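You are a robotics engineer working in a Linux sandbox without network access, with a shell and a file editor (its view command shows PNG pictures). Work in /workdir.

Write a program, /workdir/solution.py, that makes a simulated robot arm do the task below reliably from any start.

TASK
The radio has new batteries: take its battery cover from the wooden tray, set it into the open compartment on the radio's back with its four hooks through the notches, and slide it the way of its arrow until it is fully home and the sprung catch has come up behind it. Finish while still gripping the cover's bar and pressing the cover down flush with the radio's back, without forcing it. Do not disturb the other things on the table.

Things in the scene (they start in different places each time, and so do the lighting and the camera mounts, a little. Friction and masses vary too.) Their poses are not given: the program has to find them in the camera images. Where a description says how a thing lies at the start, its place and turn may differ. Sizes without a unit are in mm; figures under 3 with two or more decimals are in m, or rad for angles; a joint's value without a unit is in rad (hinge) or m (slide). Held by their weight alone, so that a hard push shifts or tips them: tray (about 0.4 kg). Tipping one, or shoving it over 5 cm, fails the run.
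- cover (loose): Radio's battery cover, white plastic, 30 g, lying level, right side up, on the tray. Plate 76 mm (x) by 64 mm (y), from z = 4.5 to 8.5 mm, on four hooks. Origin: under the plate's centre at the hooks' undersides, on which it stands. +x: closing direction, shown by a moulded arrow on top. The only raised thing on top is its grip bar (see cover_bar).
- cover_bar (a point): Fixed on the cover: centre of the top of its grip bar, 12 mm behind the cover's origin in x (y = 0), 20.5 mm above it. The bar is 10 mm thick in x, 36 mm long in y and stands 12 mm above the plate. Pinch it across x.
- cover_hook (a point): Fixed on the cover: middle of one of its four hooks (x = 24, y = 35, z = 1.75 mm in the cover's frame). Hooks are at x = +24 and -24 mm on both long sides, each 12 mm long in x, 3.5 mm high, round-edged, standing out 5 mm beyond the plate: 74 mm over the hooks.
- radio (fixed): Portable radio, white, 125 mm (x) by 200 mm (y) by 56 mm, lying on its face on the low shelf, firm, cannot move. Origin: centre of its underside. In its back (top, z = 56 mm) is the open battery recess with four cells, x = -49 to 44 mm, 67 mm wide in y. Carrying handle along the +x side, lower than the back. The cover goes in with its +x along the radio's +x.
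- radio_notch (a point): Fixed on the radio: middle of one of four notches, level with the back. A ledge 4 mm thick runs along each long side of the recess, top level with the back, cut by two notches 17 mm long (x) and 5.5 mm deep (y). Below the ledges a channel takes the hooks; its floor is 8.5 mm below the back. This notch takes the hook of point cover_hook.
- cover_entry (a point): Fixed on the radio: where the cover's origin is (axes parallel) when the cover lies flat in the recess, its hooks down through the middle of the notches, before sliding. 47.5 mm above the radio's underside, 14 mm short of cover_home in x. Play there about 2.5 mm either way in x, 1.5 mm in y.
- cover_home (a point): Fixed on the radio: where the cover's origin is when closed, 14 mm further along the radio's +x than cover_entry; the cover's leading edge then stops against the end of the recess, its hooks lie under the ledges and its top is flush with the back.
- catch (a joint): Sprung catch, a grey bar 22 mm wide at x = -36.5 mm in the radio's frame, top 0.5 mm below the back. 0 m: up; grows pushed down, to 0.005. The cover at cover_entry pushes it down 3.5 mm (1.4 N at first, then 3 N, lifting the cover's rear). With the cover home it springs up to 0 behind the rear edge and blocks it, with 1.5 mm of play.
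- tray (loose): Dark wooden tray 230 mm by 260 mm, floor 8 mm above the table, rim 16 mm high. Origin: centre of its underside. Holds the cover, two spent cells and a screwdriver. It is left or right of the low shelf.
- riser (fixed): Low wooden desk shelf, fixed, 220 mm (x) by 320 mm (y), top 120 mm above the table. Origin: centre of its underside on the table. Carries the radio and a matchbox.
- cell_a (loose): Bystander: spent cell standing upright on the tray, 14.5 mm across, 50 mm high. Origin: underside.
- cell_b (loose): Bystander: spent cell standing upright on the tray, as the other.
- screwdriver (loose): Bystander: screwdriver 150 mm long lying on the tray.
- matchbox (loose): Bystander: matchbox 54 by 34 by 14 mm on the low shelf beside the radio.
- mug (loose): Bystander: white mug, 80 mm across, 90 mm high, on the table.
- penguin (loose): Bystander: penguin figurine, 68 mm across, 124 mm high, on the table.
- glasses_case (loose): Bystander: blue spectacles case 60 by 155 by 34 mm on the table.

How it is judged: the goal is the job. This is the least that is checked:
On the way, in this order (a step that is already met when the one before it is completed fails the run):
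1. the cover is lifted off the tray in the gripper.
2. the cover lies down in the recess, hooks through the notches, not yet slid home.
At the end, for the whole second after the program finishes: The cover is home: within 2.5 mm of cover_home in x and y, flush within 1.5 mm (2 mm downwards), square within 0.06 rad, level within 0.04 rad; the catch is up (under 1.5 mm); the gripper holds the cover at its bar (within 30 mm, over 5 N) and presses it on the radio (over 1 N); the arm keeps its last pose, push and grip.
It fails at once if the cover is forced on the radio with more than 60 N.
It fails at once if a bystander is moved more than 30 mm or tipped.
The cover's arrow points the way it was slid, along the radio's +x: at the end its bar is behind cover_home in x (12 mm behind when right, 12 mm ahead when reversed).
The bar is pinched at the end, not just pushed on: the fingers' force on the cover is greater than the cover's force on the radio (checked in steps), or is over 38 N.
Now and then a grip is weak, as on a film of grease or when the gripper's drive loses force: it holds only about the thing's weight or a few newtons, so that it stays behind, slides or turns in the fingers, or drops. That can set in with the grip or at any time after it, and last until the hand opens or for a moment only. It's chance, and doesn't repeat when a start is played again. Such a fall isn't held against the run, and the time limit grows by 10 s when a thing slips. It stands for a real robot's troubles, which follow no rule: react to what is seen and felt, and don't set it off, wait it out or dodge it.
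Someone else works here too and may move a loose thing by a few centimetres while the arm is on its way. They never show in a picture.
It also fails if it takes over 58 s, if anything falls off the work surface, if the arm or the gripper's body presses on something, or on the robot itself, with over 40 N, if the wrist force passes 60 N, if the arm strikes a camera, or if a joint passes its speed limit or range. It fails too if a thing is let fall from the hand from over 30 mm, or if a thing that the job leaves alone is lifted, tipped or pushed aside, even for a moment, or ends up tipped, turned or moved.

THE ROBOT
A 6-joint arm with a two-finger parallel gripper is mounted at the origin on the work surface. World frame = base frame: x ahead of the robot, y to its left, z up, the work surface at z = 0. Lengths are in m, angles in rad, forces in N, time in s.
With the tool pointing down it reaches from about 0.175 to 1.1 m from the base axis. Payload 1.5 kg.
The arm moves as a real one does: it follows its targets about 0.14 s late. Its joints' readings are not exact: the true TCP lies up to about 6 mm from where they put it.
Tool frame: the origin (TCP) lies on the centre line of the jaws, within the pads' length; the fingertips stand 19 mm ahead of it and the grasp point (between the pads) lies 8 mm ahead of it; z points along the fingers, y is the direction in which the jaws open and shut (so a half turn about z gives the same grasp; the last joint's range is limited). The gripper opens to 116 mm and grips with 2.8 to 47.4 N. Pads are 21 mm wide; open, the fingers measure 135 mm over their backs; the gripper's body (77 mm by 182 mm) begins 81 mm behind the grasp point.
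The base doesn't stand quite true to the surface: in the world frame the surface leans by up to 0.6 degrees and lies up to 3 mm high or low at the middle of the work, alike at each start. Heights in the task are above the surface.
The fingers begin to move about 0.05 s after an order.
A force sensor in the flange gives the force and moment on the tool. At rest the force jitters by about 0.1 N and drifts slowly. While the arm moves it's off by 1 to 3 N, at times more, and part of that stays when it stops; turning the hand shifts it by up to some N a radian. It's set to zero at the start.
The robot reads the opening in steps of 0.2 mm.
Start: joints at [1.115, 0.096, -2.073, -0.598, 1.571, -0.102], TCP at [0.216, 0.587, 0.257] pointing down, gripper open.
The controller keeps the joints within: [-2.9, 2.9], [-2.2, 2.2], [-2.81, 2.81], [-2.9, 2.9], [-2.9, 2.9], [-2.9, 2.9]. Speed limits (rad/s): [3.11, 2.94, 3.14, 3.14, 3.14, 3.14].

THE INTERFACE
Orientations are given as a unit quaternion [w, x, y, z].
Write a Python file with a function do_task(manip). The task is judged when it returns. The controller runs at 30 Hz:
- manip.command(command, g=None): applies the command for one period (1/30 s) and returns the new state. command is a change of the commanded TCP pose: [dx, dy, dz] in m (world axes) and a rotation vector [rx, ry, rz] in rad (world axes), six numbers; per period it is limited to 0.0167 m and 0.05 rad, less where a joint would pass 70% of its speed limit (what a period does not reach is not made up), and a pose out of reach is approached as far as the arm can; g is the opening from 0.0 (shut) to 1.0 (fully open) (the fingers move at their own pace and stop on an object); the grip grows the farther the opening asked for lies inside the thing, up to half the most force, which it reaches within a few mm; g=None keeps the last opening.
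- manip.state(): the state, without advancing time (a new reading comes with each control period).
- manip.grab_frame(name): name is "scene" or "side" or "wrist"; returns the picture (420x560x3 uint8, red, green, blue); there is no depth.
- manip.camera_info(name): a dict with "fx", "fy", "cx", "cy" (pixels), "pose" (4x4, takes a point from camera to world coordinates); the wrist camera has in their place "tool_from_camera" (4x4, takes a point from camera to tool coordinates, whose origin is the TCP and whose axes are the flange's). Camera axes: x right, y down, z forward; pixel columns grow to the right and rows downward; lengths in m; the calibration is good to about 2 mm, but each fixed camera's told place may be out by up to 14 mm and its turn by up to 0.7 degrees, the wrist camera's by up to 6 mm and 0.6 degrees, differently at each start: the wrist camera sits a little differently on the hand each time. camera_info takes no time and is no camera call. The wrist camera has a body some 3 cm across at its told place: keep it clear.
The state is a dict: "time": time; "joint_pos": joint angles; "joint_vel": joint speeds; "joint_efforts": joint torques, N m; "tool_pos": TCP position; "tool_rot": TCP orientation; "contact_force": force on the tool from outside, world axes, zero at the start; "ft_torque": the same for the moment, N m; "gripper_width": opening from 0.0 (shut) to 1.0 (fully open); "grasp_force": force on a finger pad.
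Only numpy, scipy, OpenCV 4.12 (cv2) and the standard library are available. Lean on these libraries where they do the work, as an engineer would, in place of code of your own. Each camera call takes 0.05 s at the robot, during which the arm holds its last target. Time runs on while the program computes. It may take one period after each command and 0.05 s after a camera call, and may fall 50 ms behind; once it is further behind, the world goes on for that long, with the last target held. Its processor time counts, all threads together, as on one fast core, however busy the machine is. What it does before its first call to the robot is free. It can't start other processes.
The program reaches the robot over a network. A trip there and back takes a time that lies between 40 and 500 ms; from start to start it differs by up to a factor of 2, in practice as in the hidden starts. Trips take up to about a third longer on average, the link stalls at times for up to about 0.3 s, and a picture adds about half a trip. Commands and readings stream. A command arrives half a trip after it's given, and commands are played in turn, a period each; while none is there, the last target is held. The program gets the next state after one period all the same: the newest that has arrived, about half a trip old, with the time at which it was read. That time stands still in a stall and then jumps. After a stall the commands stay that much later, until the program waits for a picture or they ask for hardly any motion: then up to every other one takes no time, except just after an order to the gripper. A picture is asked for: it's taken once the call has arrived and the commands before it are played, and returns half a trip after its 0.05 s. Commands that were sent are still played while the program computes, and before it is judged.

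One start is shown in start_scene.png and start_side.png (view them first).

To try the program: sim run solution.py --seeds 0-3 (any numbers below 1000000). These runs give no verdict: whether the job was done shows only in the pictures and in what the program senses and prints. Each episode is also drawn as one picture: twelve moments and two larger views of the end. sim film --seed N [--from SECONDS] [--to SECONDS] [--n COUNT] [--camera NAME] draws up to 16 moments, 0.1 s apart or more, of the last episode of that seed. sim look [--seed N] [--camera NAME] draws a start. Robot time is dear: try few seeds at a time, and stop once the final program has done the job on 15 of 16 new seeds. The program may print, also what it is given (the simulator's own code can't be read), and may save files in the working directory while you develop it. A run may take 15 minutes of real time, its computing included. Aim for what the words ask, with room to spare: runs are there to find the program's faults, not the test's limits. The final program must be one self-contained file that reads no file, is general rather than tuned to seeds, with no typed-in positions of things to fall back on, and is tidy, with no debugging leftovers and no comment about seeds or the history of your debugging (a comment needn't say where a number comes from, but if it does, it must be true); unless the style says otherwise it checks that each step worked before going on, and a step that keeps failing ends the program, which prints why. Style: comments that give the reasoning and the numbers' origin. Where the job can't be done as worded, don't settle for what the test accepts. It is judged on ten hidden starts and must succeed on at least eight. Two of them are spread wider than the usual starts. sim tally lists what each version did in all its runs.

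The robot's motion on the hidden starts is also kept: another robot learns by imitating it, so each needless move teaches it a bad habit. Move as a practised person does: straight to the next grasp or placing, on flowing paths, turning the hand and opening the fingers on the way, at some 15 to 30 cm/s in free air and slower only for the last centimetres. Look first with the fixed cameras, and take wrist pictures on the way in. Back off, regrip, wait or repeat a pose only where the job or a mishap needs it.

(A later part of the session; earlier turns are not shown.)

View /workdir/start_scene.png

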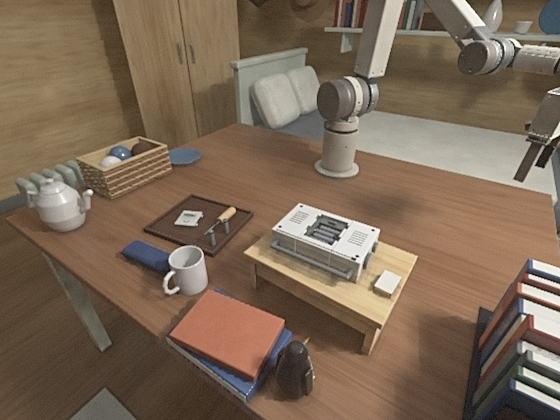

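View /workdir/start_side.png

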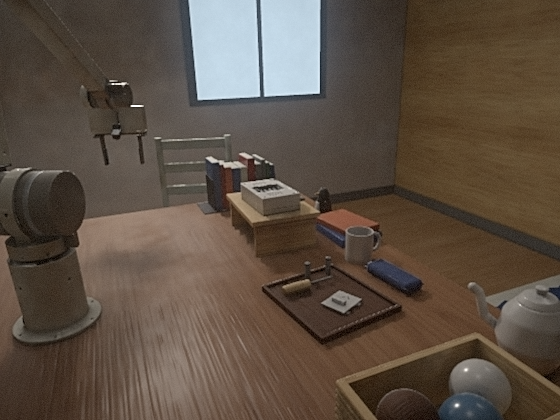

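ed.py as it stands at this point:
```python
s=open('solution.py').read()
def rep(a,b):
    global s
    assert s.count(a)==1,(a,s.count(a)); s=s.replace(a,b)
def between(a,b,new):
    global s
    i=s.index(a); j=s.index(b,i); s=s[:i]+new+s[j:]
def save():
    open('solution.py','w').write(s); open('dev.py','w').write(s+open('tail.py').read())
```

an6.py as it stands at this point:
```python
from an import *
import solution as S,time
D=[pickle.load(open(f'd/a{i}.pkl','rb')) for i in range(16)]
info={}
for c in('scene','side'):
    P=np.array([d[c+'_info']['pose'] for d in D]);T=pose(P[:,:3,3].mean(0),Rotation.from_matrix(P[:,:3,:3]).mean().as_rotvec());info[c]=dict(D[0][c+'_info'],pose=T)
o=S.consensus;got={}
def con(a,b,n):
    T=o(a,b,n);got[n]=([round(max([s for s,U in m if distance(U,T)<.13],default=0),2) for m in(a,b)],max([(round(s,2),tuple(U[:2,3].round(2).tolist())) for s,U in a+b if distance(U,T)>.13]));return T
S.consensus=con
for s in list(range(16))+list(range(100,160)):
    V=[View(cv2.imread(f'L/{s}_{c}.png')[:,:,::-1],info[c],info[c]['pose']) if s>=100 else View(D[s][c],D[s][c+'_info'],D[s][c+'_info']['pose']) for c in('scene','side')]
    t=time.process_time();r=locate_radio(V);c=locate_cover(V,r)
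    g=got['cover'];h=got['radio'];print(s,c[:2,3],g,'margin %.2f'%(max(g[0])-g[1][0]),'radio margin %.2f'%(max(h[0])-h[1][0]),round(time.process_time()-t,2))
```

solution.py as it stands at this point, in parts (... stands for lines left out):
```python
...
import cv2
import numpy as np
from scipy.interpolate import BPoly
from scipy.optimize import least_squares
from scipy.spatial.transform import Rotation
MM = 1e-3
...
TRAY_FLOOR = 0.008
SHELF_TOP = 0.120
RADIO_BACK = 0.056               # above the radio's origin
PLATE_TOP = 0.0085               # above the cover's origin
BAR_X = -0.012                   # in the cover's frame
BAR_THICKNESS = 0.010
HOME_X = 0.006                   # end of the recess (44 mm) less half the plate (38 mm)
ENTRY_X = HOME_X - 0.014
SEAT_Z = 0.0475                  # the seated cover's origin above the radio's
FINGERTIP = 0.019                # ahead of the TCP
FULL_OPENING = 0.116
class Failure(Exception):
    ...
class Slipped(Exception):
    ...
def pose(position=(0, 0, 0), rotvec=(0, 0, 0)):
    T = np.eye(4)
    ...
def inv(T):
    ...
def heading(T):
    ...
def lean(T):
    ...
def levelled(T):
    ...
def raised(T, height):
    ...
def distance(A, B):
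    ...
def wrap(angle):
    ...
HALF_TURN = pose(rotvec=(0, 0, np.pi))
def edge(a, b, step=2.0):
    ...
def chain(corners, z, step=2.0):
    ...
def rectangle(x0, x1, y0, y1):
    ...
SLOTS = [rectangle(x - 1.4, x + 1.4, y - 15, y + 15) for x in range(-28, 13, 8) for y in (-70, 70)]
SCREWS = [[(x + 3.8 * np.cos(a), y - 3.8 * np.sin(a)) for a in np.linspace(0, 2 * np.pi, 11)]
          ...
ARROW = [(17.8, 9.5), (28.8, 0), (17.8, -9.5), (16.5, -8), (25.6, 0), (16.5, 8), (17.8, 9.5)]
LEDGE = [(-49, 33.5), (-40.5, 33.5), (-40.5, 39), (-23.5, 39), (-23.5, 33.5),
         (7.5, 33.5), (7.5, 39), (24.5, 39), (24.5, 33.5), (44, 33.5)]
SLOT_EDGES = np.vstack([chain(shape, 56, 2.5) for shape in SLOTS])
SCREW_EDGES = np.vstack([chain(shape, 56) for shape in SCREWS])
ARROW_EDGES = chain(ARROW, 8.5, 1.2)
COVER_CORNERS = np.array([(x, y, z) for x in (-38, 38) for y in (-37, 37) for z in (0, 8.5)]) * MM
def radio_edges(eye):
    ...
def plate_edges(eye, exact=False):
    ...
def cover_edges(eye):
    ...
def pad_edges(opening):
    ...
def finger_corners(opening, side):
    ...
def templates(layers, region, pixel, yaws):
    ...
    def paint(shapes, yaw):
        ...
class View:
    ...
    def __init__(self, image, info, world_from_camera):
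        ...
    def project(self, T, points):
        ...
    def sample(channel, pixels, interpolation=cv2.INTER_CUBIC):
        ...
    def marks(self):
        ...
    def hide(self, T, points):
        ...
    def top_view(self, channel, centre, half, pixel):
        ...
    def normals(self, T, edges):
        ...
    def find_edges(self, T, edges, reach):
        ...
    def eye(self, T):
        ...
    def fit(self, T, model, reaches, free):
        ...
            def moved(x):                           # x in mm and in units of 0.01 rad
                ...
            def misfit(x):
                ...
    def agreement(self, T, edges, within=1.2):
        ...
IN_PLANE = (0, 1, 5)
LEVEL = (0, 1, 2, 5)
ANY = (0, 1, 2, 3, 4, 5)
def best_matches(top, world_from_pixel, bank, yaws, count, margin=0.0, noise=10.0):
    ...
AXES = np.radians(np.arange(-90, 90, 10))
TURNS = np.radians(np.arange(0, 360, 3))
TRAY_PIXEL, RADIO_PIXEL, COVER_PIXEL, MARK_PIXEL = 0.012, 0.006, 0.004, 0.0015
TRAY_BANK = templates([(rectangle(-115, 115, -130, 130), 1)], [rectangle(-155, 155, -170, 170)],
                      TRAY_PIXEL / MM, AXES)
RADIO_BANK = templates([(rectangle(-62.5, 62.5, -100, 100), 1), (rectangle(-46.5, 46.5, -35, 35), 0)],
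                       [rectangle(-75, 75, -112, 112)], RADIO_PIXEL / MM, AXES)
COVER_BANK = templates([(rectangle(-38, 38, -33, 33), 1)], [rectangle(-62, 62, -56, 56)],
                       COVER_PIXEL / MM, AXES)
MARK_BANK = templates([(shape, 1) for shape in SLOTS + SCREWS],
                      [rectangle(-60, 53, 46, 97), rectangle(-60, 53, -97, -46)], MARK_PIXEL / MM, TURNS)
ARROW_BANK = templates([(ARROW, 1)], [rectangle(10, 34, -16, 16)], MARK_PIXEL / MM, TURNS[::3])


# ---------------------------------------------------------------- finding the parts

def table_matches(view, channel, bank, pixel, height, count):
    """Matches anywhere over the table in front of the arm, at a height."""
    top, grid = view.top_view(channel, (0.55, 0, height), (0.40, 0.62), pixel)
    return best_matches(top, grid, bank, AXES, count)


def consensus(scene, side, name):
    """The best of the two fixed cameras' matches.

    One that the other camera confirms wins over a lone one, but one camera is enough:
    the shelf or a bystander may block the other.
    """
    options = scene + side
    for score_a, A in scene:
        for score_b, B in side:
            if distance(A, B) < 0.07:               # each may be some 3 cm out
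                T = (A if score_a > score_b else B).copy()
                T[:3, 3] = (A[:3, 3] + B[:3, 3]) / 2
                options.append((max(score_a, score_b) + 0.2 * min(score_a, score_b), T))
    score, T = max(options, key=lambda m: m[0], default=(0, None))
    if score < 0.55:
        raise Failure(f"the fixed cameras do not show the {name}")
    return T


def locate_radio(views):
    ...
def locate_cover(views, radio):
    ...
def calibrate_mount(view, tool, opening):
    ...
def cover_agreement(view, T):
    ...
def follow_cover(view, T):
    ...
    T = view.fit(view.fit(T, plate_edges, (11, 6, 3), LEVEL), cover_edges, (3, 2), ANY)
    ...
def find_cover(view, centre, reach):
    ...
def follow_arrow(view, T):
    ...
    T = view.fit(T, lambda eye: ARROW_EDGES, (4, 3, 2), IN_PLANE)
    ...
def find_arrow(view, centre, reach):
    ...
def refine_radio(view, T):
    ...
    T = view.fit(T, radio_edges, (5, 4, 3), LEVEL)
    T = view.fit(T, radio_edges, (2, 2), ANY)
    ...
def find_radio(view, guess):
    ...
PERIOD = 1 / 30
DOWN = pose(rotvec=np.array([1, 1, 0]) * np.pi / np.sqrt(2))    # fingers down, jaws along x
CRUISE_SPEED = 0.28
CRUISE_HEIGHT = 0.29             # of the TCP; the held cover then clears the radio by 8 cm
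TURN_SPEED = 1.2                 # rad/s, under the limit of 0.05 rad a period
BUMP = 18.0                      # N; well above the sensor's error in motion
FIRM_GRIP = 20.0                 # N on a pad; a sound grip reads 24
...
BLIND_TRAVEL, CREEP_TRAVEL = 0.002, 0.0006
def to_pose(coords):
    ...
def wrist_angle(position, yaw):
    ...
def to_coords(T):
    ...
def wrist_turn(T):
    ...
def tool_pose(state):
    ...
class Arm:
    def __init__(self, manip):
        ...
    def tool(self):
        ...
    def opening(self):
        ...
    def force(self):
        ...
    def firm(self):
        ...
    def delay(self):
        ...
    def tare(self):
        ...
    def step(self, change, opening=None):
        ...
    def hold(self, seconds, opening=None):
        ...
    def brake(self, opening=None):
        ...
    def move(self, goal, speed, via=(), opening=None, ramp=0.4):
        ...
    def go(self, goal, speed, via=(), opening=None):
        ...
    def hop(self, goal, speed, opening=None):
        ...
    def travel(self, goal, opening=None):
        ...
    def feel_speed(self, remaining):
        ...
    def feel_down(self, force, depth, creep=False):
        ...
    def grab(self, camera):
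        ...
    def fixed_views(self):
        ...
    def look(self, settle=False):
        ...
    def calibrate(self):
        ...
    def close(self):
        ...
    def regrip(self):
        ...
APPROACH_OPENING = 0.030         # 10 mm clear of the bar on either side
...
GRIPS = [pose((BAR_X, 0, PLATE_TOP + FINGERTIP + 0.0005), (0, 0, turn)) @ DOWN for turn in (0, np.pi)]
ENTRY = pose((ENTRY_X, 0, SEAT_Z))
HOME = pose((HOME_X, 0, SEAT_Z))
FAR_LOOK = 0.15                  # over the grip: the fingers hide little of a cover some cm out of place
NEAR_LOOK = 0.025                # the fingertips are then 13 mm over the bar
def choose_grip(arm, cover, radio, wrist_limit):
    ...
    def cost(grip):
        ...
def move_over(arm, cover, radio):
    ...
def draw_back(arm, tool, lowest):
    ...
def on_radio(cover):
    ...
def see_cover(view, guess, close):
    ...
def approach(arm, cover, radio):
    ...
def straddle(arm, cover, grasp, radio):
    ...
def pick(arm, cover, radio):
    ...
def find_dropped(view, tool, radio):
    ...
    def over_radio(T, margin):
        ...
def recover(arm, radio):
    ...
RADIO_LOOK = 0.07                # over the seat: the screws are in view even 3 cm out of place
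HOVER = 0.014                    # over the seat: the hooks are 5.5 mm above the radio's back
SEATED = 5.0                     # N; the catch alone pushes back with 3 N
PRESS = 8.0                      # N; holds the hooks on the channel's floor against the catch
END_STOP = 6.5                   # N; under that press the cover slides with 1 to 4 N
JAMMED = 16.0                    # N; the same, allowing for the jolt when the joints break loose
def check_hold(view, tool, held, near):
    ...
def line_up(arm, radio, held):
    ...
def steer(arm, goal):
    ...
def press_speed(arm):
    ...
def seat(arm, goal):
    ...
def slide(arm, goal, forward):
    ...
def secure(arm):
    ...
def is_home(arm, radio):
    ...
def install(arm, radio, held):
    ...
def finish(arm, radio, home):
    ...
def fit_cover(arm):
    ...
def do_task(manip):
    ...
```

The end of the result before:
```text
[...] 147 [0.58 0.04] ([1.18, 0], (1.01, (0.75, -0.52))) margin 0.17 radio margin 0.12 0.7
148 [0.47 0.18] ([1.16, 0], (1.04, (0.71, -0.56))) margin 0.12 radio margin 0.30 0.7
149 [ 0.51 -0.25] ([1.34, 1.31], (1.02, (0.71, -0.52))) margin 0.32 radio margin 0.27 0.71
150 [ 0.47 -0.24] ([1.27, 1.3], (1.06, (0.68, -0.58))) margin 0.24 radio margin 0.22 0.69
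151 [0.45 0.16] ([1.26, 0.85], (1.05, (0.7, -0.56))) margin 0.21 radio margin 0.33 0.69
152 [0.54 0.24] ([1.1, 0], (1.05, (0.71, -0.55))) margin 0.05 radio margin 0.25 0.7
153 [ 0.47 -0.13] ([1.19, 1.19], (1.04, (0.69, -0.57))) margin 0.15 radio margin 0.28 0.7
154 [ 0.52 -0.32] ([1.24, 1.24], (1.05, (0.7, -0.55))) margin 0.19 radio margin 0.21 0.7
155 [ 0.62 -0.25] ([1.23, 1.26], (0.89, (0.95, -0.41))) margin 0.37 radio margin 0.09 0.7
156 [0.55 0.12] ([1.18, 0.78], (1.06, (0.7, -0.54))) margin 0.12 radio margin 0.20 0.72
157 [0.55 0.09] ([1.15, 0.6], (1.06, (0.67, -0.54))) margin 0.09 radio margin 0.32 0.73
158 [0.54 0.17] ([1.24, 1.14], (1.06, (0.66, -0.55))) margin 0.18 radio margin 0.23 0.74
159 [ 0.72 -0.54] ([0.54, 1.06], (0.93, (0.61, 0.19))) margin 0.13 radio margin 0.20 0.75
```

```bash
cd /workdir; python3 - <<'E'
from ed import *
between("def table_matches","def consensus",'''def table_matches(view, channel, bank, pixel, height, count):
    """Matches at a height anywhere over the free table in front of the arm.

    That is 0.28 to 0.82 m ahead and 0.49 m to either side; the furnishings stand beyond it.
    """
    margin = 0.08
    top, grid = view.top_view(channel, (0.55, 0, height), (0.27 + margin, 0.49 + margin), pixel)
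    return best_matches(top, grid, bank, AXES, count, margin)


''')
save()
E
python3 an6.py | awk '{for(i=1;i<=NF;i++) if($i=="margin"){print $(i+1),$0;break}}' | sort -n | head -8; python3 an6.py | awk '{print $(NF-1),$1,$NF}' | sort -n | head -5
```

```bash
cd /workdir; cat solution.py
```

```text
0.15 159 [0.58 0.19] ([0.93, 0.62], (0.78, (0.7, -0.12))) margin 0.15 radio margin 0.20 0.42
0.22 148 [0.47 0.18] ([1.16, 0], (0.94, (0.57, 0.26))) margin 0.22 radio margin 0.44 0.67
0.24 152 [0.54 0.24] ([1.1, 0], (0.86, (0.69, 0.36))) margin 0.24 radio margin 0.29 0.71
0.27 138 [ 0.49 -0.16] ([1.18, 1.24], (0.97, (0.45, -0.01))) margin 0.27 radio margin 0.31 0.69
0.29 141 [0.55 0.2 ] ([1.03, 0.63], (0.74, (0.74, 0.28))) margin 0.29 radio margin 0.27 0.71
0.32 101 [0.56 0.07] ([1.17, 0.62], (0.85, (0.75, 0.03))) margin 0.32 radio margin 0.29 0.67
0.32 5 [0.41 0.3 ] ([1.21, 1.19], (0.89, (0.57, 0.02))) margin 0.32 radio margin 0.35 0.7
0.35 123 [0.45 0.11] ([1.27, 0], (0.92, (0.57, 0.25))) margin 0.35 radio margin 0.31 0.67
0.13 110 0.65
0.16 155 0.64
0.17 130 0.64
0.19 121 0.66
0.20 159 0.68
```

```text
"""Fit the radio's battery cover: pick it off the tray, seat it, slide it home.

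The fixed cameras place the cover and the radio to a few centimetres. The hooks have
only 1.5 mm of play, less than the errors of the arm and of the camera mounts, so all
fine work is relative: the wrist camera fits edge models of the finger pads, the cover
and the radio, and the errors they have in common cancel. Contact is made by force.

Lengths are in m, except in the shape models, which are written in mm.
"""
import cv2
import numpy as np
from scipy.interpolate import BPoly
from scipy.optimize import least_squares
from scipy.spatial.transform import Rotation

MM = 1e-3

# Sizes from the task description.
TRAY_FLOOR = 0.008
SHELF_TOP = 0.120
RADIO_BACK = 0.056               # above the radio's origin
PLATE_TOP = 0.0085               # above the cover's origin
BAR_X = -0.012                   # in the cover's frame
BAR_THICKNESS = 0.010
HOME_X = 0.006                   # end of the recess (44 mm) less half the plate (38 mm)
ENTRY_X = HOME_X - 0.014
SEAT_Z = 0.0475                  # the seated cover's origin above the radio's
FINGERTIP = 0.019                # ahead of the TCP
FULL_OPENING = 0.116


class Failure(Exception):
    """The job cannot go on."""


class Slipped(Exception):
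    """The cover has left the fingers."""


# ---------------------------------------------------------------- geometry

def pose(position=(0, 0, 0), rotvec=(0, 0, 0)):
    T = np.eye(4)
    T[:3, :3] = Rotation.from_rotvec(rotvec).as_matrix()
    T[:3, 3] = position
    return T


def inv(T):
    return np.linalg.inv(T)


def heading(T):
    """Direction of a frame's x axis about the vertical."""
    return np.arctan2(T[1, 0], T[0, 0])


def lean(T):
    """Angle of a frame's z axis from the vertical."""
    return np.arccos(np.clip(T[2, 2], -1, 1))


def levelled(T):
    """T set level if it is nearly so: the small plate shows its lean only to a degree or two."""
    return pose(T[:3, 3], (0, 0, heading(T))) if lean(T) < np.radians(3.5) else T


def raised(T, height):
    return pose((0, 0, height)) @ T


def distance(A, B):
    """Horizontal distance between two poses."""
    return np.linalg.norm(A[:2, 3] - B[:2, 3])


def wrap(angle):
    return (angle + np.pi) % (2 * np.pi) - np.pi


HALF_TURN = pose(rotvec=(0, 0, np.pi))


# ---------------------------------------------------------------- shape models
# An edge model has a row per sample: its position and the edge's direction. Going
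# along an edge as the camera sees it, the darker side is on the right.

def edge(a, b, step=2.0):
    a, b = np.array(a, float), np.array(b, float)
    length = np.linalg.norm(b - a)
    direction = (b - a) / length
    count = max(1, int((length - 1.5) / step))
    along = 0.75 + (np.arange(count) + 0.5) / count * (length - 1.5)  # corners are blurred
    return np.c_[(a + along[:, None] * direction) * MM, np.tile(direction, (count, 1))]


def chain(corners, z, step=2.0):
    return np.vstack([edge((*a, z), (*b, z), step) for a, b in zip(corners, corners[1:])])


def rectangle(x0, x1, y0, y1):
    """Closed and clockwise: as an edge model it is dark inside."""
    return [(x0, y0), (x0, y1), (x1, y1), (x1, y0), (x0, y0)]


# Slots, screws and arrow were measured in rectified wrist pictures.
SLOTS = [rectangle(x - 1.4, x + 1.4, y - 15, y + 15) for x in range(-28, 13, 8) for y in (-70, 70)]
SCREWS = [[(x + 3.8 * np.cos(a), y - 3.8 * np.sin(a)) for a in np.linspace(0, 2 * np.pi, 11)]
          for x in (-51.5, 46.7) for y in (-88, 88)]
ARROW = [(17.8, 9.5), (28.8, 0), (17.8, -9.5), (16.5, -8), (25.6, 0), (16.5, 8), (17.8, 9.5)]
LEDGE = [(-49, 33.5), (-40.5, 33.5), (-40.5, 39), (-23.5, 39), (-23.5, 33.5),
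         (7.5, 33.5), (7.5, 39), (24.5, 39), (24.5, 33.5), (44, 33.5)]

SLOT_EDGES = np.vstack([chain(shape, 56, 2.5) for shape in SLOTS])
SCREW_EDGES = np.vstack([chain(shape, 56) for shape in SCREWS])
ARROW_EDGES = chain(ARROW, 8.5, 1.2)
COVER_CORNERS = np.array([(x, y, z) for x in (-38, 38) for y in (-37, 37) for z in (0, 8.5)]) * MM


def radio_edges(eye):
    """The marks on the back, and the ledge that hides its own wall from the eye."""
    ledge = LEDGE if eye[1] > 0 else [(x, -y) for x, y in reversed(LEDGE)]
    return np.vstack([SLOT_EDGES, SCREW_EDGES, chain(ledge, 56)])


def plate_edges(eye, exact=False):
    """The cover's outline as seen from eye.

    A wall that faces the eye is bright or dark with the lighting, so the outline may be
    at its top or at its foot. It is put half way, and left out of the exact model where it
    runs along the hooks, whose round edges show that side instead.
    """
    rows = []
    for s in (1, -1):
        z = 6.5 if s * eye[0] > 0.038 else 8.0
        rows.append(edge((38 * s, -32 * s, z), (38 * s, 32 * s, z), 1.5))
        facing = s * eye[1] > 0.032
        if not (facing and exact):
            z = 6.5 if facing else 8.0
            rows += [edge((a * s, 32 * s, z), (b * s, 32 * s, z), 1.5)
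                     for a, b in ((38, 31), (17, -17), (-31, -38))]     # between the hooks
        if facing:
            slant = np.arctan2(s * eye[1] - 0.035, eye[2])
            y, z = 35.25 + 1.75 * np.cos(slant), 1.75 - 1.75 * np.sin(slant)
            rows += [edge(((x + 5) * s, y * s, z), ((x - 5) * s, y * s, z), 1.0) for x in (24, -24)]
    return np.vstack(rows)


def cover_edges(eye):
    return np.vstack([plate_edges(eye, exact=True), ARROW_EDGES])


def pad_edges(opening):
    """Where the inner faces of the two pads end against the background (tool frame)."""
    y, tip = opening / MM / 2, FINGERTIP / MM
    left = [(10.5, -y, tip), (-10.5, -y, tip), (-10.5, -y, -15)]
    right = [(a, -b, c) for a, b, c in reversed(left)]
    return np.vstack([edge(a, b, 0.7) for side in (left, right) for a, b in zip(side, side[1:])])


def finger_corners(opening, side):
    """A hull round one finger, from its tip to the gripper's body (tool frame)."""
    y = opening / MM / 2
    return np.array([(x * half, side * (y + out), z) for z, half, thick in ((20, 12, 8), (-75, 14, 14))
                     for x in (-1, 1) for out in (0, thick)]) * MM


def templates(layers, region, pixel, yaws):
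    """Top views at each yaw of polygons painted in turn, as (zero-mean kernel, support).

    Only what lies in the polygons of region takes part in the match.
    """
    fine = 4                                        # supersampling, for smooth outlines
    n = 2 * int(np.linalg.norm(np.vstack(region), axis=1).max() / pixel) + 3

    def paint(shapes, yaw):
        c, s = np.cos(yaw), np.sin(yaw)
        canvas = np.zeros((n * fine, n * fine), np.float32)
        for corners, value in shapes:
            uv = np.array(corners) @ [[c, -s], [-s, -c]] * fine / pixel + (n * fine - 1) / 2
            cv2.fillPoly(canvas, [np.round(uv).astype(np.int32)], value)
        return cv2.resize(canvas, (n, n), interpolation=cv2.INTER_AREA)

    bank = []
    for yaw in yaws:
        picture, support = paint(layers, yaw), paint([(shape, 1) for shape in region], yaw)
        kernel = (picture - np.average(picture, weights=support)) * support
        bank.append((kernel / np.linalg.norm(kernel), support))
    return bank


# ---------------------------------------------------------------- pictures

class View:
    """A picture with its camera's pose and a mask of what the hand does not hide."""

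    def __init__(self, image, info, world_from_camera):
        self.image = image.astype(np.float32)
        self.K = np.array([[info["fx"], 0, info["cx"]], [0, info["fy"], info["cy"]], [0, 0, 1]])
        self.camera = world_from_camera
        self.grey = cv2.GaussianBlur(self.image[..., 1:].mean(axis=2), (0, 0), 0.6)     # wood is light in red
        self.white = self.image.min(axis=2)         # wood is dark in its weakest channel
        self.clear = np.zeros(image.shape[:2], np.uint8)
        self.clear[3:-3, 3:-3] = 1

    def project(self, T, points):
        P = self.K @ (inv(self.camera) @ T)[:3]
        q = points @ P[:, :3].T + P[:, 3]
        return q[:, :2] / q[:, 2:]

    @staticmethod
    def sample(channel, pixels, interpolation=cv2.INTER_CUBIC):
        return cv2.remap(channel, pixels.astype(np.float32), None, interpolation)

    def marks(self):
        """Small dark marks, by how much darker they are than their ground."""
        ground = cv2.morphologyEx(self.white, cv2.MORPH_CLOSE, np.ones((23, 23), np.uint8))
        return cv2.GaussianBlur((ground - self.white) * self.clear, (0, 0), 1.0)

    def hide(self, T, points):
        hull = cv2.convexHull(np.round(self.project(T, points)).astype(np.int32))
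        cv2.fillConvexPoly(self.clear, hull, 0)
        cv2.polylines(self.clear, [hull], True, 0, 4)

    def top_view(self, channel, centre, half, pixel):
        """The channel resampled on the level plane through centre; x right, y up."""
        nx, ny = (int(h / pixel) for h in half)
        world_from_pixel = np.array([[pixel, 0, centre[0] - nx * pixel], [0, -pixel, centre[1] + ny * pixel],
                                     [0, 0, centre[2]], [0, 0, 1]])
        H = self.K @ inv(self.camera)[:3] @ world_from_pixel
        top = cv2.warpPerspective(channel, H, (2 * nx + 1, 2 * ny + 1), borderMode=cv2.BORDER_REPLICATE,
                                  flags=cv2.INTER_LINEAR | cv2.WARP_INVERSE_MAP)
        return top, world_from_pixel

    def normals(self, T, edges):
        """Pixels of an edge model's samples, and unit vectors to their dark sides."""
        pixels = self.project(T, edges[:, :3])
        along = self.project(T, edges[:, :3] + 1e-4 * edges[:, 3:]) - pixels
        normals = np.c_[-along[:, 1], along[:, 0]]
        return pixels, normals / np.linalg.norm(normals, axis=1, keepdims=True)

    def find_edges(self, T, edges, reach):
        """For each sample, the steepest fall in brightness within reach pixels of it."""
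        pixels, normals = self.normals(T, edges)
        steps = np.arange(-reach - 1, reach + 1.1, 0.5)
        across = pixels[:, None] + steps[:, None] * normals[:, None]
        profile = self.sample(self.grey, across)
        visible = self.sample(self.clear, across, cv2.INTER_NEAREST).all(axis=1)
        fall = profile[:, :-2] - profile[:, 2:]
        k = fall[:, 1:-1].argmax(axis=1) + 1
        before, peak, after = (fall[np.arange(len(k)), k + d] for d in (-1, 0, 1))
        vertex = (before - after) / (2 * np.minimum(before - 2 * peak + after, -1e-6))
        offset = steps[k + 1] + 0.5 * np.clip(vertex, -1, 1)
        found = visible & (peak > 5) & (peak >= before) & (peak >= after)   # pixel noise is 1-2 levels
        return pixels + offset[:, None] * normals, normals, offset, found, visible

    def eye(self, T):
        return (inv(T) @ self.camera)[:3, 3]

    def fit(self, T, model, reaches, free):
        """Moves pose T until the model's edges lie on the picture's.

        free lists which of x, y, z and the turns about them may change. A robust loss
        ignores shadows and glints, and a faint pull holds what the edges leave open.
        """
        for reach in reaches:
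            edges = model(self.eye(T))
            targets, normals, _, found, _ = self.find_edges(T, edges, reach)
            if found.sum() < 12:
                break
            points, targets, normals = edges[found, :3], targets[found], normals[found]

            def moved(x):                           # x in mm and in units of 0.01 rad
                step = np.zeros(6)
                step[list(free)] = x
                return T @ pose(step[:3] * MM, step[3:] * 0.01)

            def misfit(x):
                return np.r_[((self.project(moved(x), points) - targets) * normals).sum(axis=1), 0.05 * x]

            T = moved(least_squares(misfit, np.zeros(len(free)), loss="cauchy", f_scale=reach / 5,
                                    max_nfev=12, ftol=1e-4).x)
        return T

    def agreement(self, T, edges, within=1.2):
        """Share of the visible samples with an edge within so many pixels; low if few are visible."""
        _, _, offset, found, visible = self.find_edges(T, edges, np.ceil(within))
        return (found & (abs(offset) < within)).sum() / max(visible.sum(), 0.3 * len(edges))


IN_PLANE = (0, 1, 5)
LEVEL = (0, 1, 2, 5)
ANY = (0, 1, 2, 3, 4, 5)


def best_matches(top, world_from_pixel, bank, yaws, count, margin=0.0, noise=10.0):
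    """The count best separate places of a template bank, as (correlation, pose).

    noise is added to the picture's contrast, so that faint patterns score low.
    """
    scores = []
    for kernel, support in bank:
        area = support.sum()
        spread = cv2.filter2D(top * top, -1, support) - cv2.filter2D(top, -1, support) ** 2 / area
        scores.append(cv2.filter2D(top, -1, kernel) / np.sqrt(np.maximum(spread, 0) + area * noise ** 2))
    scores = np.array(scores)
    best, matches = scores.max(axis=0), []
    rim = int(margin / world_from_pixel[0, 0])
    cv2.rectangle(best, (0, 0), best.shape[::-1], -1, 2 * rim)
    for _ in range(count):
        _, score, _, (u, v) = cv2.minMaxLoc(best)
        yaw = yaws[scores[:, v, u].argmax()]
        matches.append((score, pose((world_from_pixel @ (u, v, 1))[:3], (0, 0, yaw))))
        cv2.circle(best, (u, v), int(0.04 / world_from_pixel[0, 0]), -1, -1)
    return matches


# Outlines look the same after a half turn; the arrow and the screws settle the direction.
AXES = np.radians(np.arange(-90, 90, 10))
TURNS = np.radians(np.arange(0, 360, 3))
TRAY_PIXEL, RADIO_PIXEL, COVER_PIXEL, MARK_PIXEL = 0.012, 0.006, 0.004, 0.0015
TRAY_BANK = templates([(rectangle(-115, 115, -130, 130), 1)], [rectangle(-155, 155, -170, 170)],
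                      TRAY_PIXEL / MM, AXES)
RADIO_BANK = templates([(rectangle(-62.5, 62.5, -100, 100), 1), (rectangle(-46.5, 46.5, -35, 35), 0)],
                       [rectangle(-75, 75, -112, 112)], RADIO_PIXEL / MM, AXES)
COVER_BANK = templates([(rectangle(-38, 38, -33, 33), 1)], [rectangle(-62, 62, -56, 56)],
                       COVER_PIXEL / MM, AXES)
MARK_BANK = templates([(shape, 1) for shape in SLOTS + SCREWS],
                      [rectangle(-60, 53, 46, 97), rectangle(-60, 53, -97, -46)], MARK_PIXEL / MM, TURNS)
ARROW_BANK = templates([(ARROW, 1)], [rectangle(10, 34, -16, 16)], MARK_PIXEL / MM, TURNS[::3])


# ---------------------------------------------------------------- finding the parts

def table_matches(view, channel, bank, pixel, height, count):
    """Matches at a height anywhere over the free table in front of the arm.

    That is 0.28 to 0.82 m ahead and 0.49 m to either side; the furnishings stand beyond it.
    """
    margin = 0.08
    top, grid = view.top_view(channel, (0.55, 0, height), (0.27 + margin, 0.49 + margin), pixel)
    return best_matches(top, grid, bank, AXES, count, margin)


def consensus(scene, side, name):
    """The best of the two fixed cameras' matches.

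    One that the other camera confirms wins over a lone one, but one camera is enough:
< truncated lines 349-699 >
...t joint nears its end."""
    def cost(grip):
        excess = max(wrist_turn(cover @ grip), wrist_turn(radio @ ENTRY @ grip)) - wrist_limit
        return abs(to_coords(cover @ grip)[3] - arm.target[3]) + 100 * max(excess, 0)
    return min(GRIPS, key=cost)


def move_over(arm, cover, radio):
    # The limit is tighter than in approach, so that a better view does not change the choice.
    grasp = cover @ choose_grip(arm, cover, radio, 2.65)
    arm.travel(raised(grasp, FAR_LOOK if cover[2, 3] < SHELF_TOP / 2 else FAR_LOOK / 2), APPROACH_OPENING)


def draw_back(arm, tool, lowest):
    """Rises, and takes the fingers out of the camera's line of sight."""
    vantage = tool @ pose((-0.035, 0, 0))
    vantage[2, 3] = max(vantage[2, 3] + 0.04, lowest)
    arm.hop(vantage, 0.2)


def on_radio(cover):
    return cover[2, 3] > SHELF_TOP + RADIO_BACK / 2


def see_cover(view, guess, close):
    """The cover's pose near guess, or None; close says that guess is from a wrist picture."""
    follow, find = (follow_arrow, find_arrow) if on_radio(guess) else (follow_cover, find_cover)
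    cover = follow(view, guess) if close else None
    cover = find(view, guess[:3, 3], 0.09) if cover is None else cover
    if cover is not None and on_radio(guess):
        # The small arrow gives the direction to a few degrees; what shows of the outline does better.
        outlined = view.fit(cover, cover_edges, (5, 3, 2), LEVEL)
        if cover_agreement(view, outlined) > 0.65 and abs(outlined[2, 3] - cover[2, 3]) < 0.01:
            cover = outlined
    return cover if cover is not None and abs(cover[2, 3] - guess[2, 3]) < 0.025 else None


def approach(arm, cover, radio):
    """Comes down to just over the bar, following the cover if it has been moved.

    Returns the cover's pose and the grip to take.
    """
    for _ in range(6):
        near = arm.target[2] - cover[2, 3] < 0.07
        view, tool = arm.look(settle=near)
        seen = see_cover(view, cover, near)
        if seen is None:
            print("the cover is not in sight: looking from higher up")
            draw_back(arm, tool, cover[2, 3] + FAR_LOOK / 2)
            continue
        cover = levelled(seen)
        if lean(cover) > 0.45:
            raise Failure("the cover stands too steeply to be gripped")
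        grip = choose_grip(arm, cover, radio, 2.85)
        hover = cover @ grip @ pose((0, 0, -NEAR_LOOK))
        if near and distance(hover, tool) < 0.008 and abs(to_coords(hover)[3] - arm.target[3]) < 0.1:
            return cover, grip
        arm.hop(hover, 0.2, APPROACH_OPENING)
    raise Failure("the hand cannot be brought over the cover's bar")


def straddle(arm, cover, grasp, radio):
    """Lowers the open fingers on either side of the bar; False if that goes wrong."""
    arm.tare()
    over = [(grasp @ (0, 0, -NEAR_LOOK, 1))[:3]]
    if on_radio(cover):
        # Its height is then only a guess: it may lie on the back, in the recess or half in.
        return arm.move(raised(grasp, 0.005), 0.05, over) and arm.feel_down(3.5, 0.020)
    # Beside the shelf the gripper's body may touch it. Otherwise the long ramp is enough
    # to keep the arm from overshooting into the plate.
    cramped = cover[2, 3] < SHELF_TOP / 2 and distance(cover, radio) < 0.26
    return arm.move(grasp, 0.008 if cramped else 0.1, over, ramp=0.7)


def pick(arm, cover, radio):
    """Grips the bar; returns the cover's pose in the tool frame."""
    for _ in range(3):
        cover, grip = approach(arm, cover, radio)
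        if straddle(arm, cover, cover @ grip, radio):
            if not arm.close() and abs(arm.opening - BAR_THICKNESS) < 0.002:
                arm.regrip()
            view, tool = arm.look()
            seen = see_cover(view, tool @ inv(grip), close=True)
            # The bar is 36 mm long and the pads 21 mm wide.
            if arm.firm and seen is not None and distance(seen @ grip, tool) < 0.0075:
                arm.holding = True
                return inv(tool) @ levelled(seen)
        print("the grip missed the bar: trying again")
        arm.hold(0.2, APPROACH_OPENING)
        arm.go(cover @ grip @ pose((0, 0, -NEAR_LOOK)), 0.1)
    raise Failure("the bar could not be gripped")


def find_dropped(view, tool, radio):
    """A cover lying right side up on the table, the tray, the shelf or the radio, or None."""
    def over_radio(T, margin):
        x, y, _ = (inv(radio) @ T)[:3, 3]
        return abs(x) < 0.0625 + margin and abs(y) < 0.1 + margin

    for height in (TRAY_FLOOR / 2, SHELF_TOP):
        if height < tool[2, 3]:
            cover = find_cover(view, np.r_[tool[:2, 3], height], 0.2)
            if cover is not None and -0.012 < cover[2, 3] - height < 0.03 and not over_radio(cover, 0):
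                return cover
    back = radio[2, 3] + RADIO_BACK
    if back < tool[2, 3] + PLATE_TOP:
        cover = find_arrow(view, np.r_[radio[:2, 3], back], 0.11)
        if cover is not None and over_radio(cover, 0.02):
            return cover
    return None


def recover(arm, radio):
    """Finds the cover after it has slipped, and leaves the hand over it."""
    print("the cover slipped out of the fingers")
    arm.brake(APPROACH_OPENING)
    arm.hold(0.3)                                   # it may still be falling
    for _ in range(3):
        view, tool = arm.look()
        cover = find_dropped(view, tool, radio)
        if cover is not None:
            if distance(cover, tool) > 0.04 or tool[2, 3] - cover[2, 3] > 0.2:
                move_over(arm, levelled(cover), radio)
            return cover
        draw_back(arm, tool, 0.2)
    raise Failure("the dropped cover is not to be seen lying right side up")


# ---------------------------------------------------------------- fitting the cover

RADIO_LOOK = 0.07                # over the seat: the screws are in view even 3 cm out of place
HOVER = 0.014                    # over the seat: the hooks are 5.5 mm above the radio's back
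SEATED = 5.0                     # N; the catch alone pushes back with 3 N
PRESS = 8.0                      # N; holds the hooks on the channel's floor against the catch
END_STOP = 6.5                   # N; under that press the cover slides with 1 to 4 N
JAMMED = 16.0                    # N; the same, allowing for the jolt when the joints break loose


def check_hold(view, tool, held, near):
    """The cover's pose in the tool frame, measured anew if it has shifted; None if unclear.

    The arrow always shows. The outline shows well only near the dark recess.
    """
    cover = tool @ held
    arrow = follow_arrow(view, cover)
    if arrow is not None and distance(arrow, cover) < 0.0008:
        if not near:
            return held
        seen = view.fit(cover, cover_edges, (5, 3, 2), ANY)
        if lean(inv(cover) @ seen) < np.radians(3.5) or cover_agreement(view, seen) < 0.8:
            return held
    print("the cover has shifted in the fingers")
    arrow = find_arrow(view, cover[:3, 3], 0.02)
    if arrow is None:
        return None
    # The pads leave it free only to slide and to roll. Try it lower and rolled, always with
    # its arrow where that is seen.
    centre = pose((0.022, 0, PLATE_TOP))
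    sight = view.eye(arrow @ centre) / np.linalg.norm(view.eye(arrow @ centre))
    guesses = [arrow @ centre @ pose(-drop * MM * sight, (roll, 0, 0)) @ inv(centre)
               for drop in (-3, 0, 3, 6, 9, 12) for roll in np.linspace(-0.3, 0.3, 7)]
    guesses.sort(key=lambda T: -view.agreement(T, plate_edges(view.eye(T), exact=True), 2))
    seen = max((view.fit(T, cover_edges, (3, 2), ANY) for T in guesses[:3]), key=lambda T: cover_agreement(view, T))
    return inv(tool) @ levelled(seen) if cover_agreement(view, seen) > 0.65 else None


def line_up(arm, radio, held):
    """Brings the hooks to just over the notches; returns the radio's pose and the hold."""
    for _ in range(7):
        near = (arm.tool @ held)[2, 3] - (radio @ ENTRY)[2, 3] < 0.045
        view, tool = arm.look(settle=near)
        checked = check_hold(view, tool, held, near)
        held = held if checked is None else checked
        view.hide(tool @ held, COVER_CORNERS)
        seen = refine_radio(view, radio) if near else None
        seen = find_radio(view, radio) if seen is None else seen
        if seen is None:
            print("the radio is not in sight: looking from higher up")
            arm.go(raised(tool, 0.05), 0.2)
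            continue
        # Level about the seat, not about the radio's origin, which lies well below what is seen.
        radio = levelled(seen @ ENTRY) @ inv(ENTRY)
        entry = radio @ ENTRY @ inv(held)
        error = to_coords(tool) - to_coords(entry)
        aligned = np.linalg.norm(error[:2]) < 0.004 and abs(error[3:]).max() < 0.03
        if error[2] < 0.0025 and np.linalg.norm(error[:2]) < 0.006:     # picked up from its seat
            return radio, held
        if error[2] < 0.0105:                       # picked up half way in: lift it clear first
            arm.go(raised(tool, 0.015), 0.05)
        elif near and aligned and checked is not None:
            arm.tare()
            return radio, held
        # A cover that has slid by an unknown amount may hang up to the bar's height lower.
        arm.hop(raised(entry, HOVER + (0.012 if checked is None else 0)), 0.12)
    raise Failure("the cover could not be lined up with the recess")


def steer(arm, goal):
    """Sideways velocity that keeps the hand on its line, yet yields to the recess's walls."""
    velocity = 0.8 * (goal[:2, 3] - arm.tool[:2, 3]) + 0.05 * MM / arm.delay * arm.force[:2]
    return np.clip(velocity, -0.004, 0.004)


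def press_speed(arm):
    """Vertical velocity that regulates the press; the gain is low for the stiff arm and the delay."""
    return np.clip(0.04 * MM / arm.delay * (arm.force[2] - PRESS), -0.002, 0.004)


def seat(arm, goal):
    """Lowers the cover until it bears; True if that is at the floor of the channels."""
    end = to_coords(goal)
    misalignment = (end - arm.target) * (1, 1, 0, 1, 1, 1)
    for share in np.hanning(12)[1:-1] / np.hanning(12).sum():   # line up while over the back
        arm.step(share * (misalignment - (0, 0, max(arm.target[2] - end[2] - 0.010, 0), 0, 0, 0)))
    while arm.force[2] < SEATED:
        if arm.target[2] < end[2] - 0.015:          # more than the bar can slide in the fingers
            raise Failure("the cover finds no floor in the recess")
        speed = arm.feel_speed(arm.tool[2, 3] - goal[2, 3])
        # Over the notches it slows down while the hand is not yet within the hooks' play.
        if arm.target[2] > end[2] + 0.009 and distance(arm.tool, goal) > 0.0012:
            speed /= 4
        arm.step(np.r_[steer(arm, goal), -speed, 0, 0, 0] * PERIOD)
    return arm.tool[2, 3] - goal[2, 3] < 0.002


def slide(arm, goal, forward):
    """Slides the pressed cover on until it is stopped; returns how far short of goal that is."""
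    # Joint friction has left the target deep in the floor, and will let go once the joints move.
    relief = max(arm.tool[2, 3] - 0.0003 - arm.target[2], 0)
    side = np.cross((0, 0, 1), forward)
    for tick in range(round(10 / PERIOD)):
        if arm.state["grasp_force"] < FIRM_GRIP / 2:    # too weak to push the bar
            arm.regrip()
        short = (goal[:3, 3] - arm.tool[:3, 3]) @ forward
        if -arm.force @ forward > (END_STOP if short < 0.001 else JAMMED):
            return short
        if short < -0.004:
            break
        # A joint that sticks while the others move wedges the cover: ease off until it follows.
        ease = min(tick / 5, np.clip(2 - np.linalg.norm(arm.force) / BUMP, 0.25, 1))
        velocity = ease * arm.feel_speed(short) * forward + (steer(arm, goal) @ side[:2]) * side
        velocity[2] = relief / (6 * PERIOD) if tick < 6 else press_speed(arm)
        arm.step(np.r_[velocity, 0, 0, 0] * PERIOD)
    raise Failure("the cover meets no end stop")


def secure(arm):
    """Makes sure of the grip and of the press that the arm is left with."""
    if not arm.firm:
        arm.regrip()
    if not arm.feel_down(SEATED, 0.010, creep=True):
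        raise Failure("the cover does not bear on the radio")


def is_home(arm, radio):
    """True if the cover is seen within the catch's 1.5 mm of play of home, so that it is free."""
    view, _ = arm.look()
    # The leading edge has merged with the back; the trailing one stands against the dark recess.
    edges = np.vstack([edge((-38, 32, 8), (-38, -32, 8)), ARROW_EDGES])
    cover = view.fit(radio @ HOME, lambda eye: edges, (6, 3, 2), IN_PLANE)
    if view.agreement(cover, edges) < 0.5:
        return False
    view.hide(cover, COVER_CORNERS)
    radio = view.fit(radio, radio_edges, (5, 3, 2), IN_PLANE)
    x, y, _ = (inv(radio @ HOME) @ cover)[:3, 3]
    return abs(x) < 0.0012 and abs(y) < 0.0024


def install(arm, radio, held):
    """Seats the cover and slides it home, backing out and looking again if it catches."""
    for _ in range(4):
        radio, held = line_up(arm, radio, held)
        entry, home = radio @ ENTRY @ inv(held), radio @ HOME @ inv(held)
        if not seat(arm, entry):
            print("the cover caught on the rim of the recess")
        elif slide(arm, home, radio[:3, 0]) > 0.003:
            print("the cover jammed under the ledges")
            entry[2, 3] = arm.tool[2, 3]
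            arm.move(entry, 0.007)                  # the hooks come out only at the notches
            arm.hold(arm.delay)
        else:
            return finish(arm, radio, home)
        arm.go(raised(entry, HOVER), 0.03)
    raise Failure("the cover does not go in")


def finish(arm, radio, home):
    """Checks the closed cover. The catch may be up by now, so the only way left is onwards."""
    for _ in range(3):
        secure(arm)
        if is_home(arm, radio):
            return secure(arm)
        print("the cover is not yet home: pushing on")
        home = pose(0.001 * radio[:3, 0]) @ home
        slide(arm, home, radio[:3, 0])
    raise Failure("the cover does not go fully home")


# ---------------------------------------------------------------- the job

def fit_cover(arm):
    views = arm.fixed_views()
    arm.calibrate()
    radio = locate_radio(views)
    cover = locate_cover(views, radio)
    move_over(arm, cover, radio)
    for _ in range(4):
        held = pick(arm, cover, radio)
        try:
            # A cover that has dropped into the recess need not be lifted out again.
            if not (on_radio(cover) and (arm.tool @ held)[2, 3] < SHELF_TOP + RADIO_BACK - 0.003):
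                arm.travel(raised(radio @ ENTRY @ inv(held), RADIO_LOOK))
            install(arm, radio, held)
            return
        except Slipped:
            cover = recover(arm, radio)
    raise Failure("the cover keeps slipping out of the fingers")


def do_task(manip):
    try:
        fit_cover(Arm(manip))
        print("the cover is home")
    except Failure as reason:
        print(f"stopped: {reason}")
```

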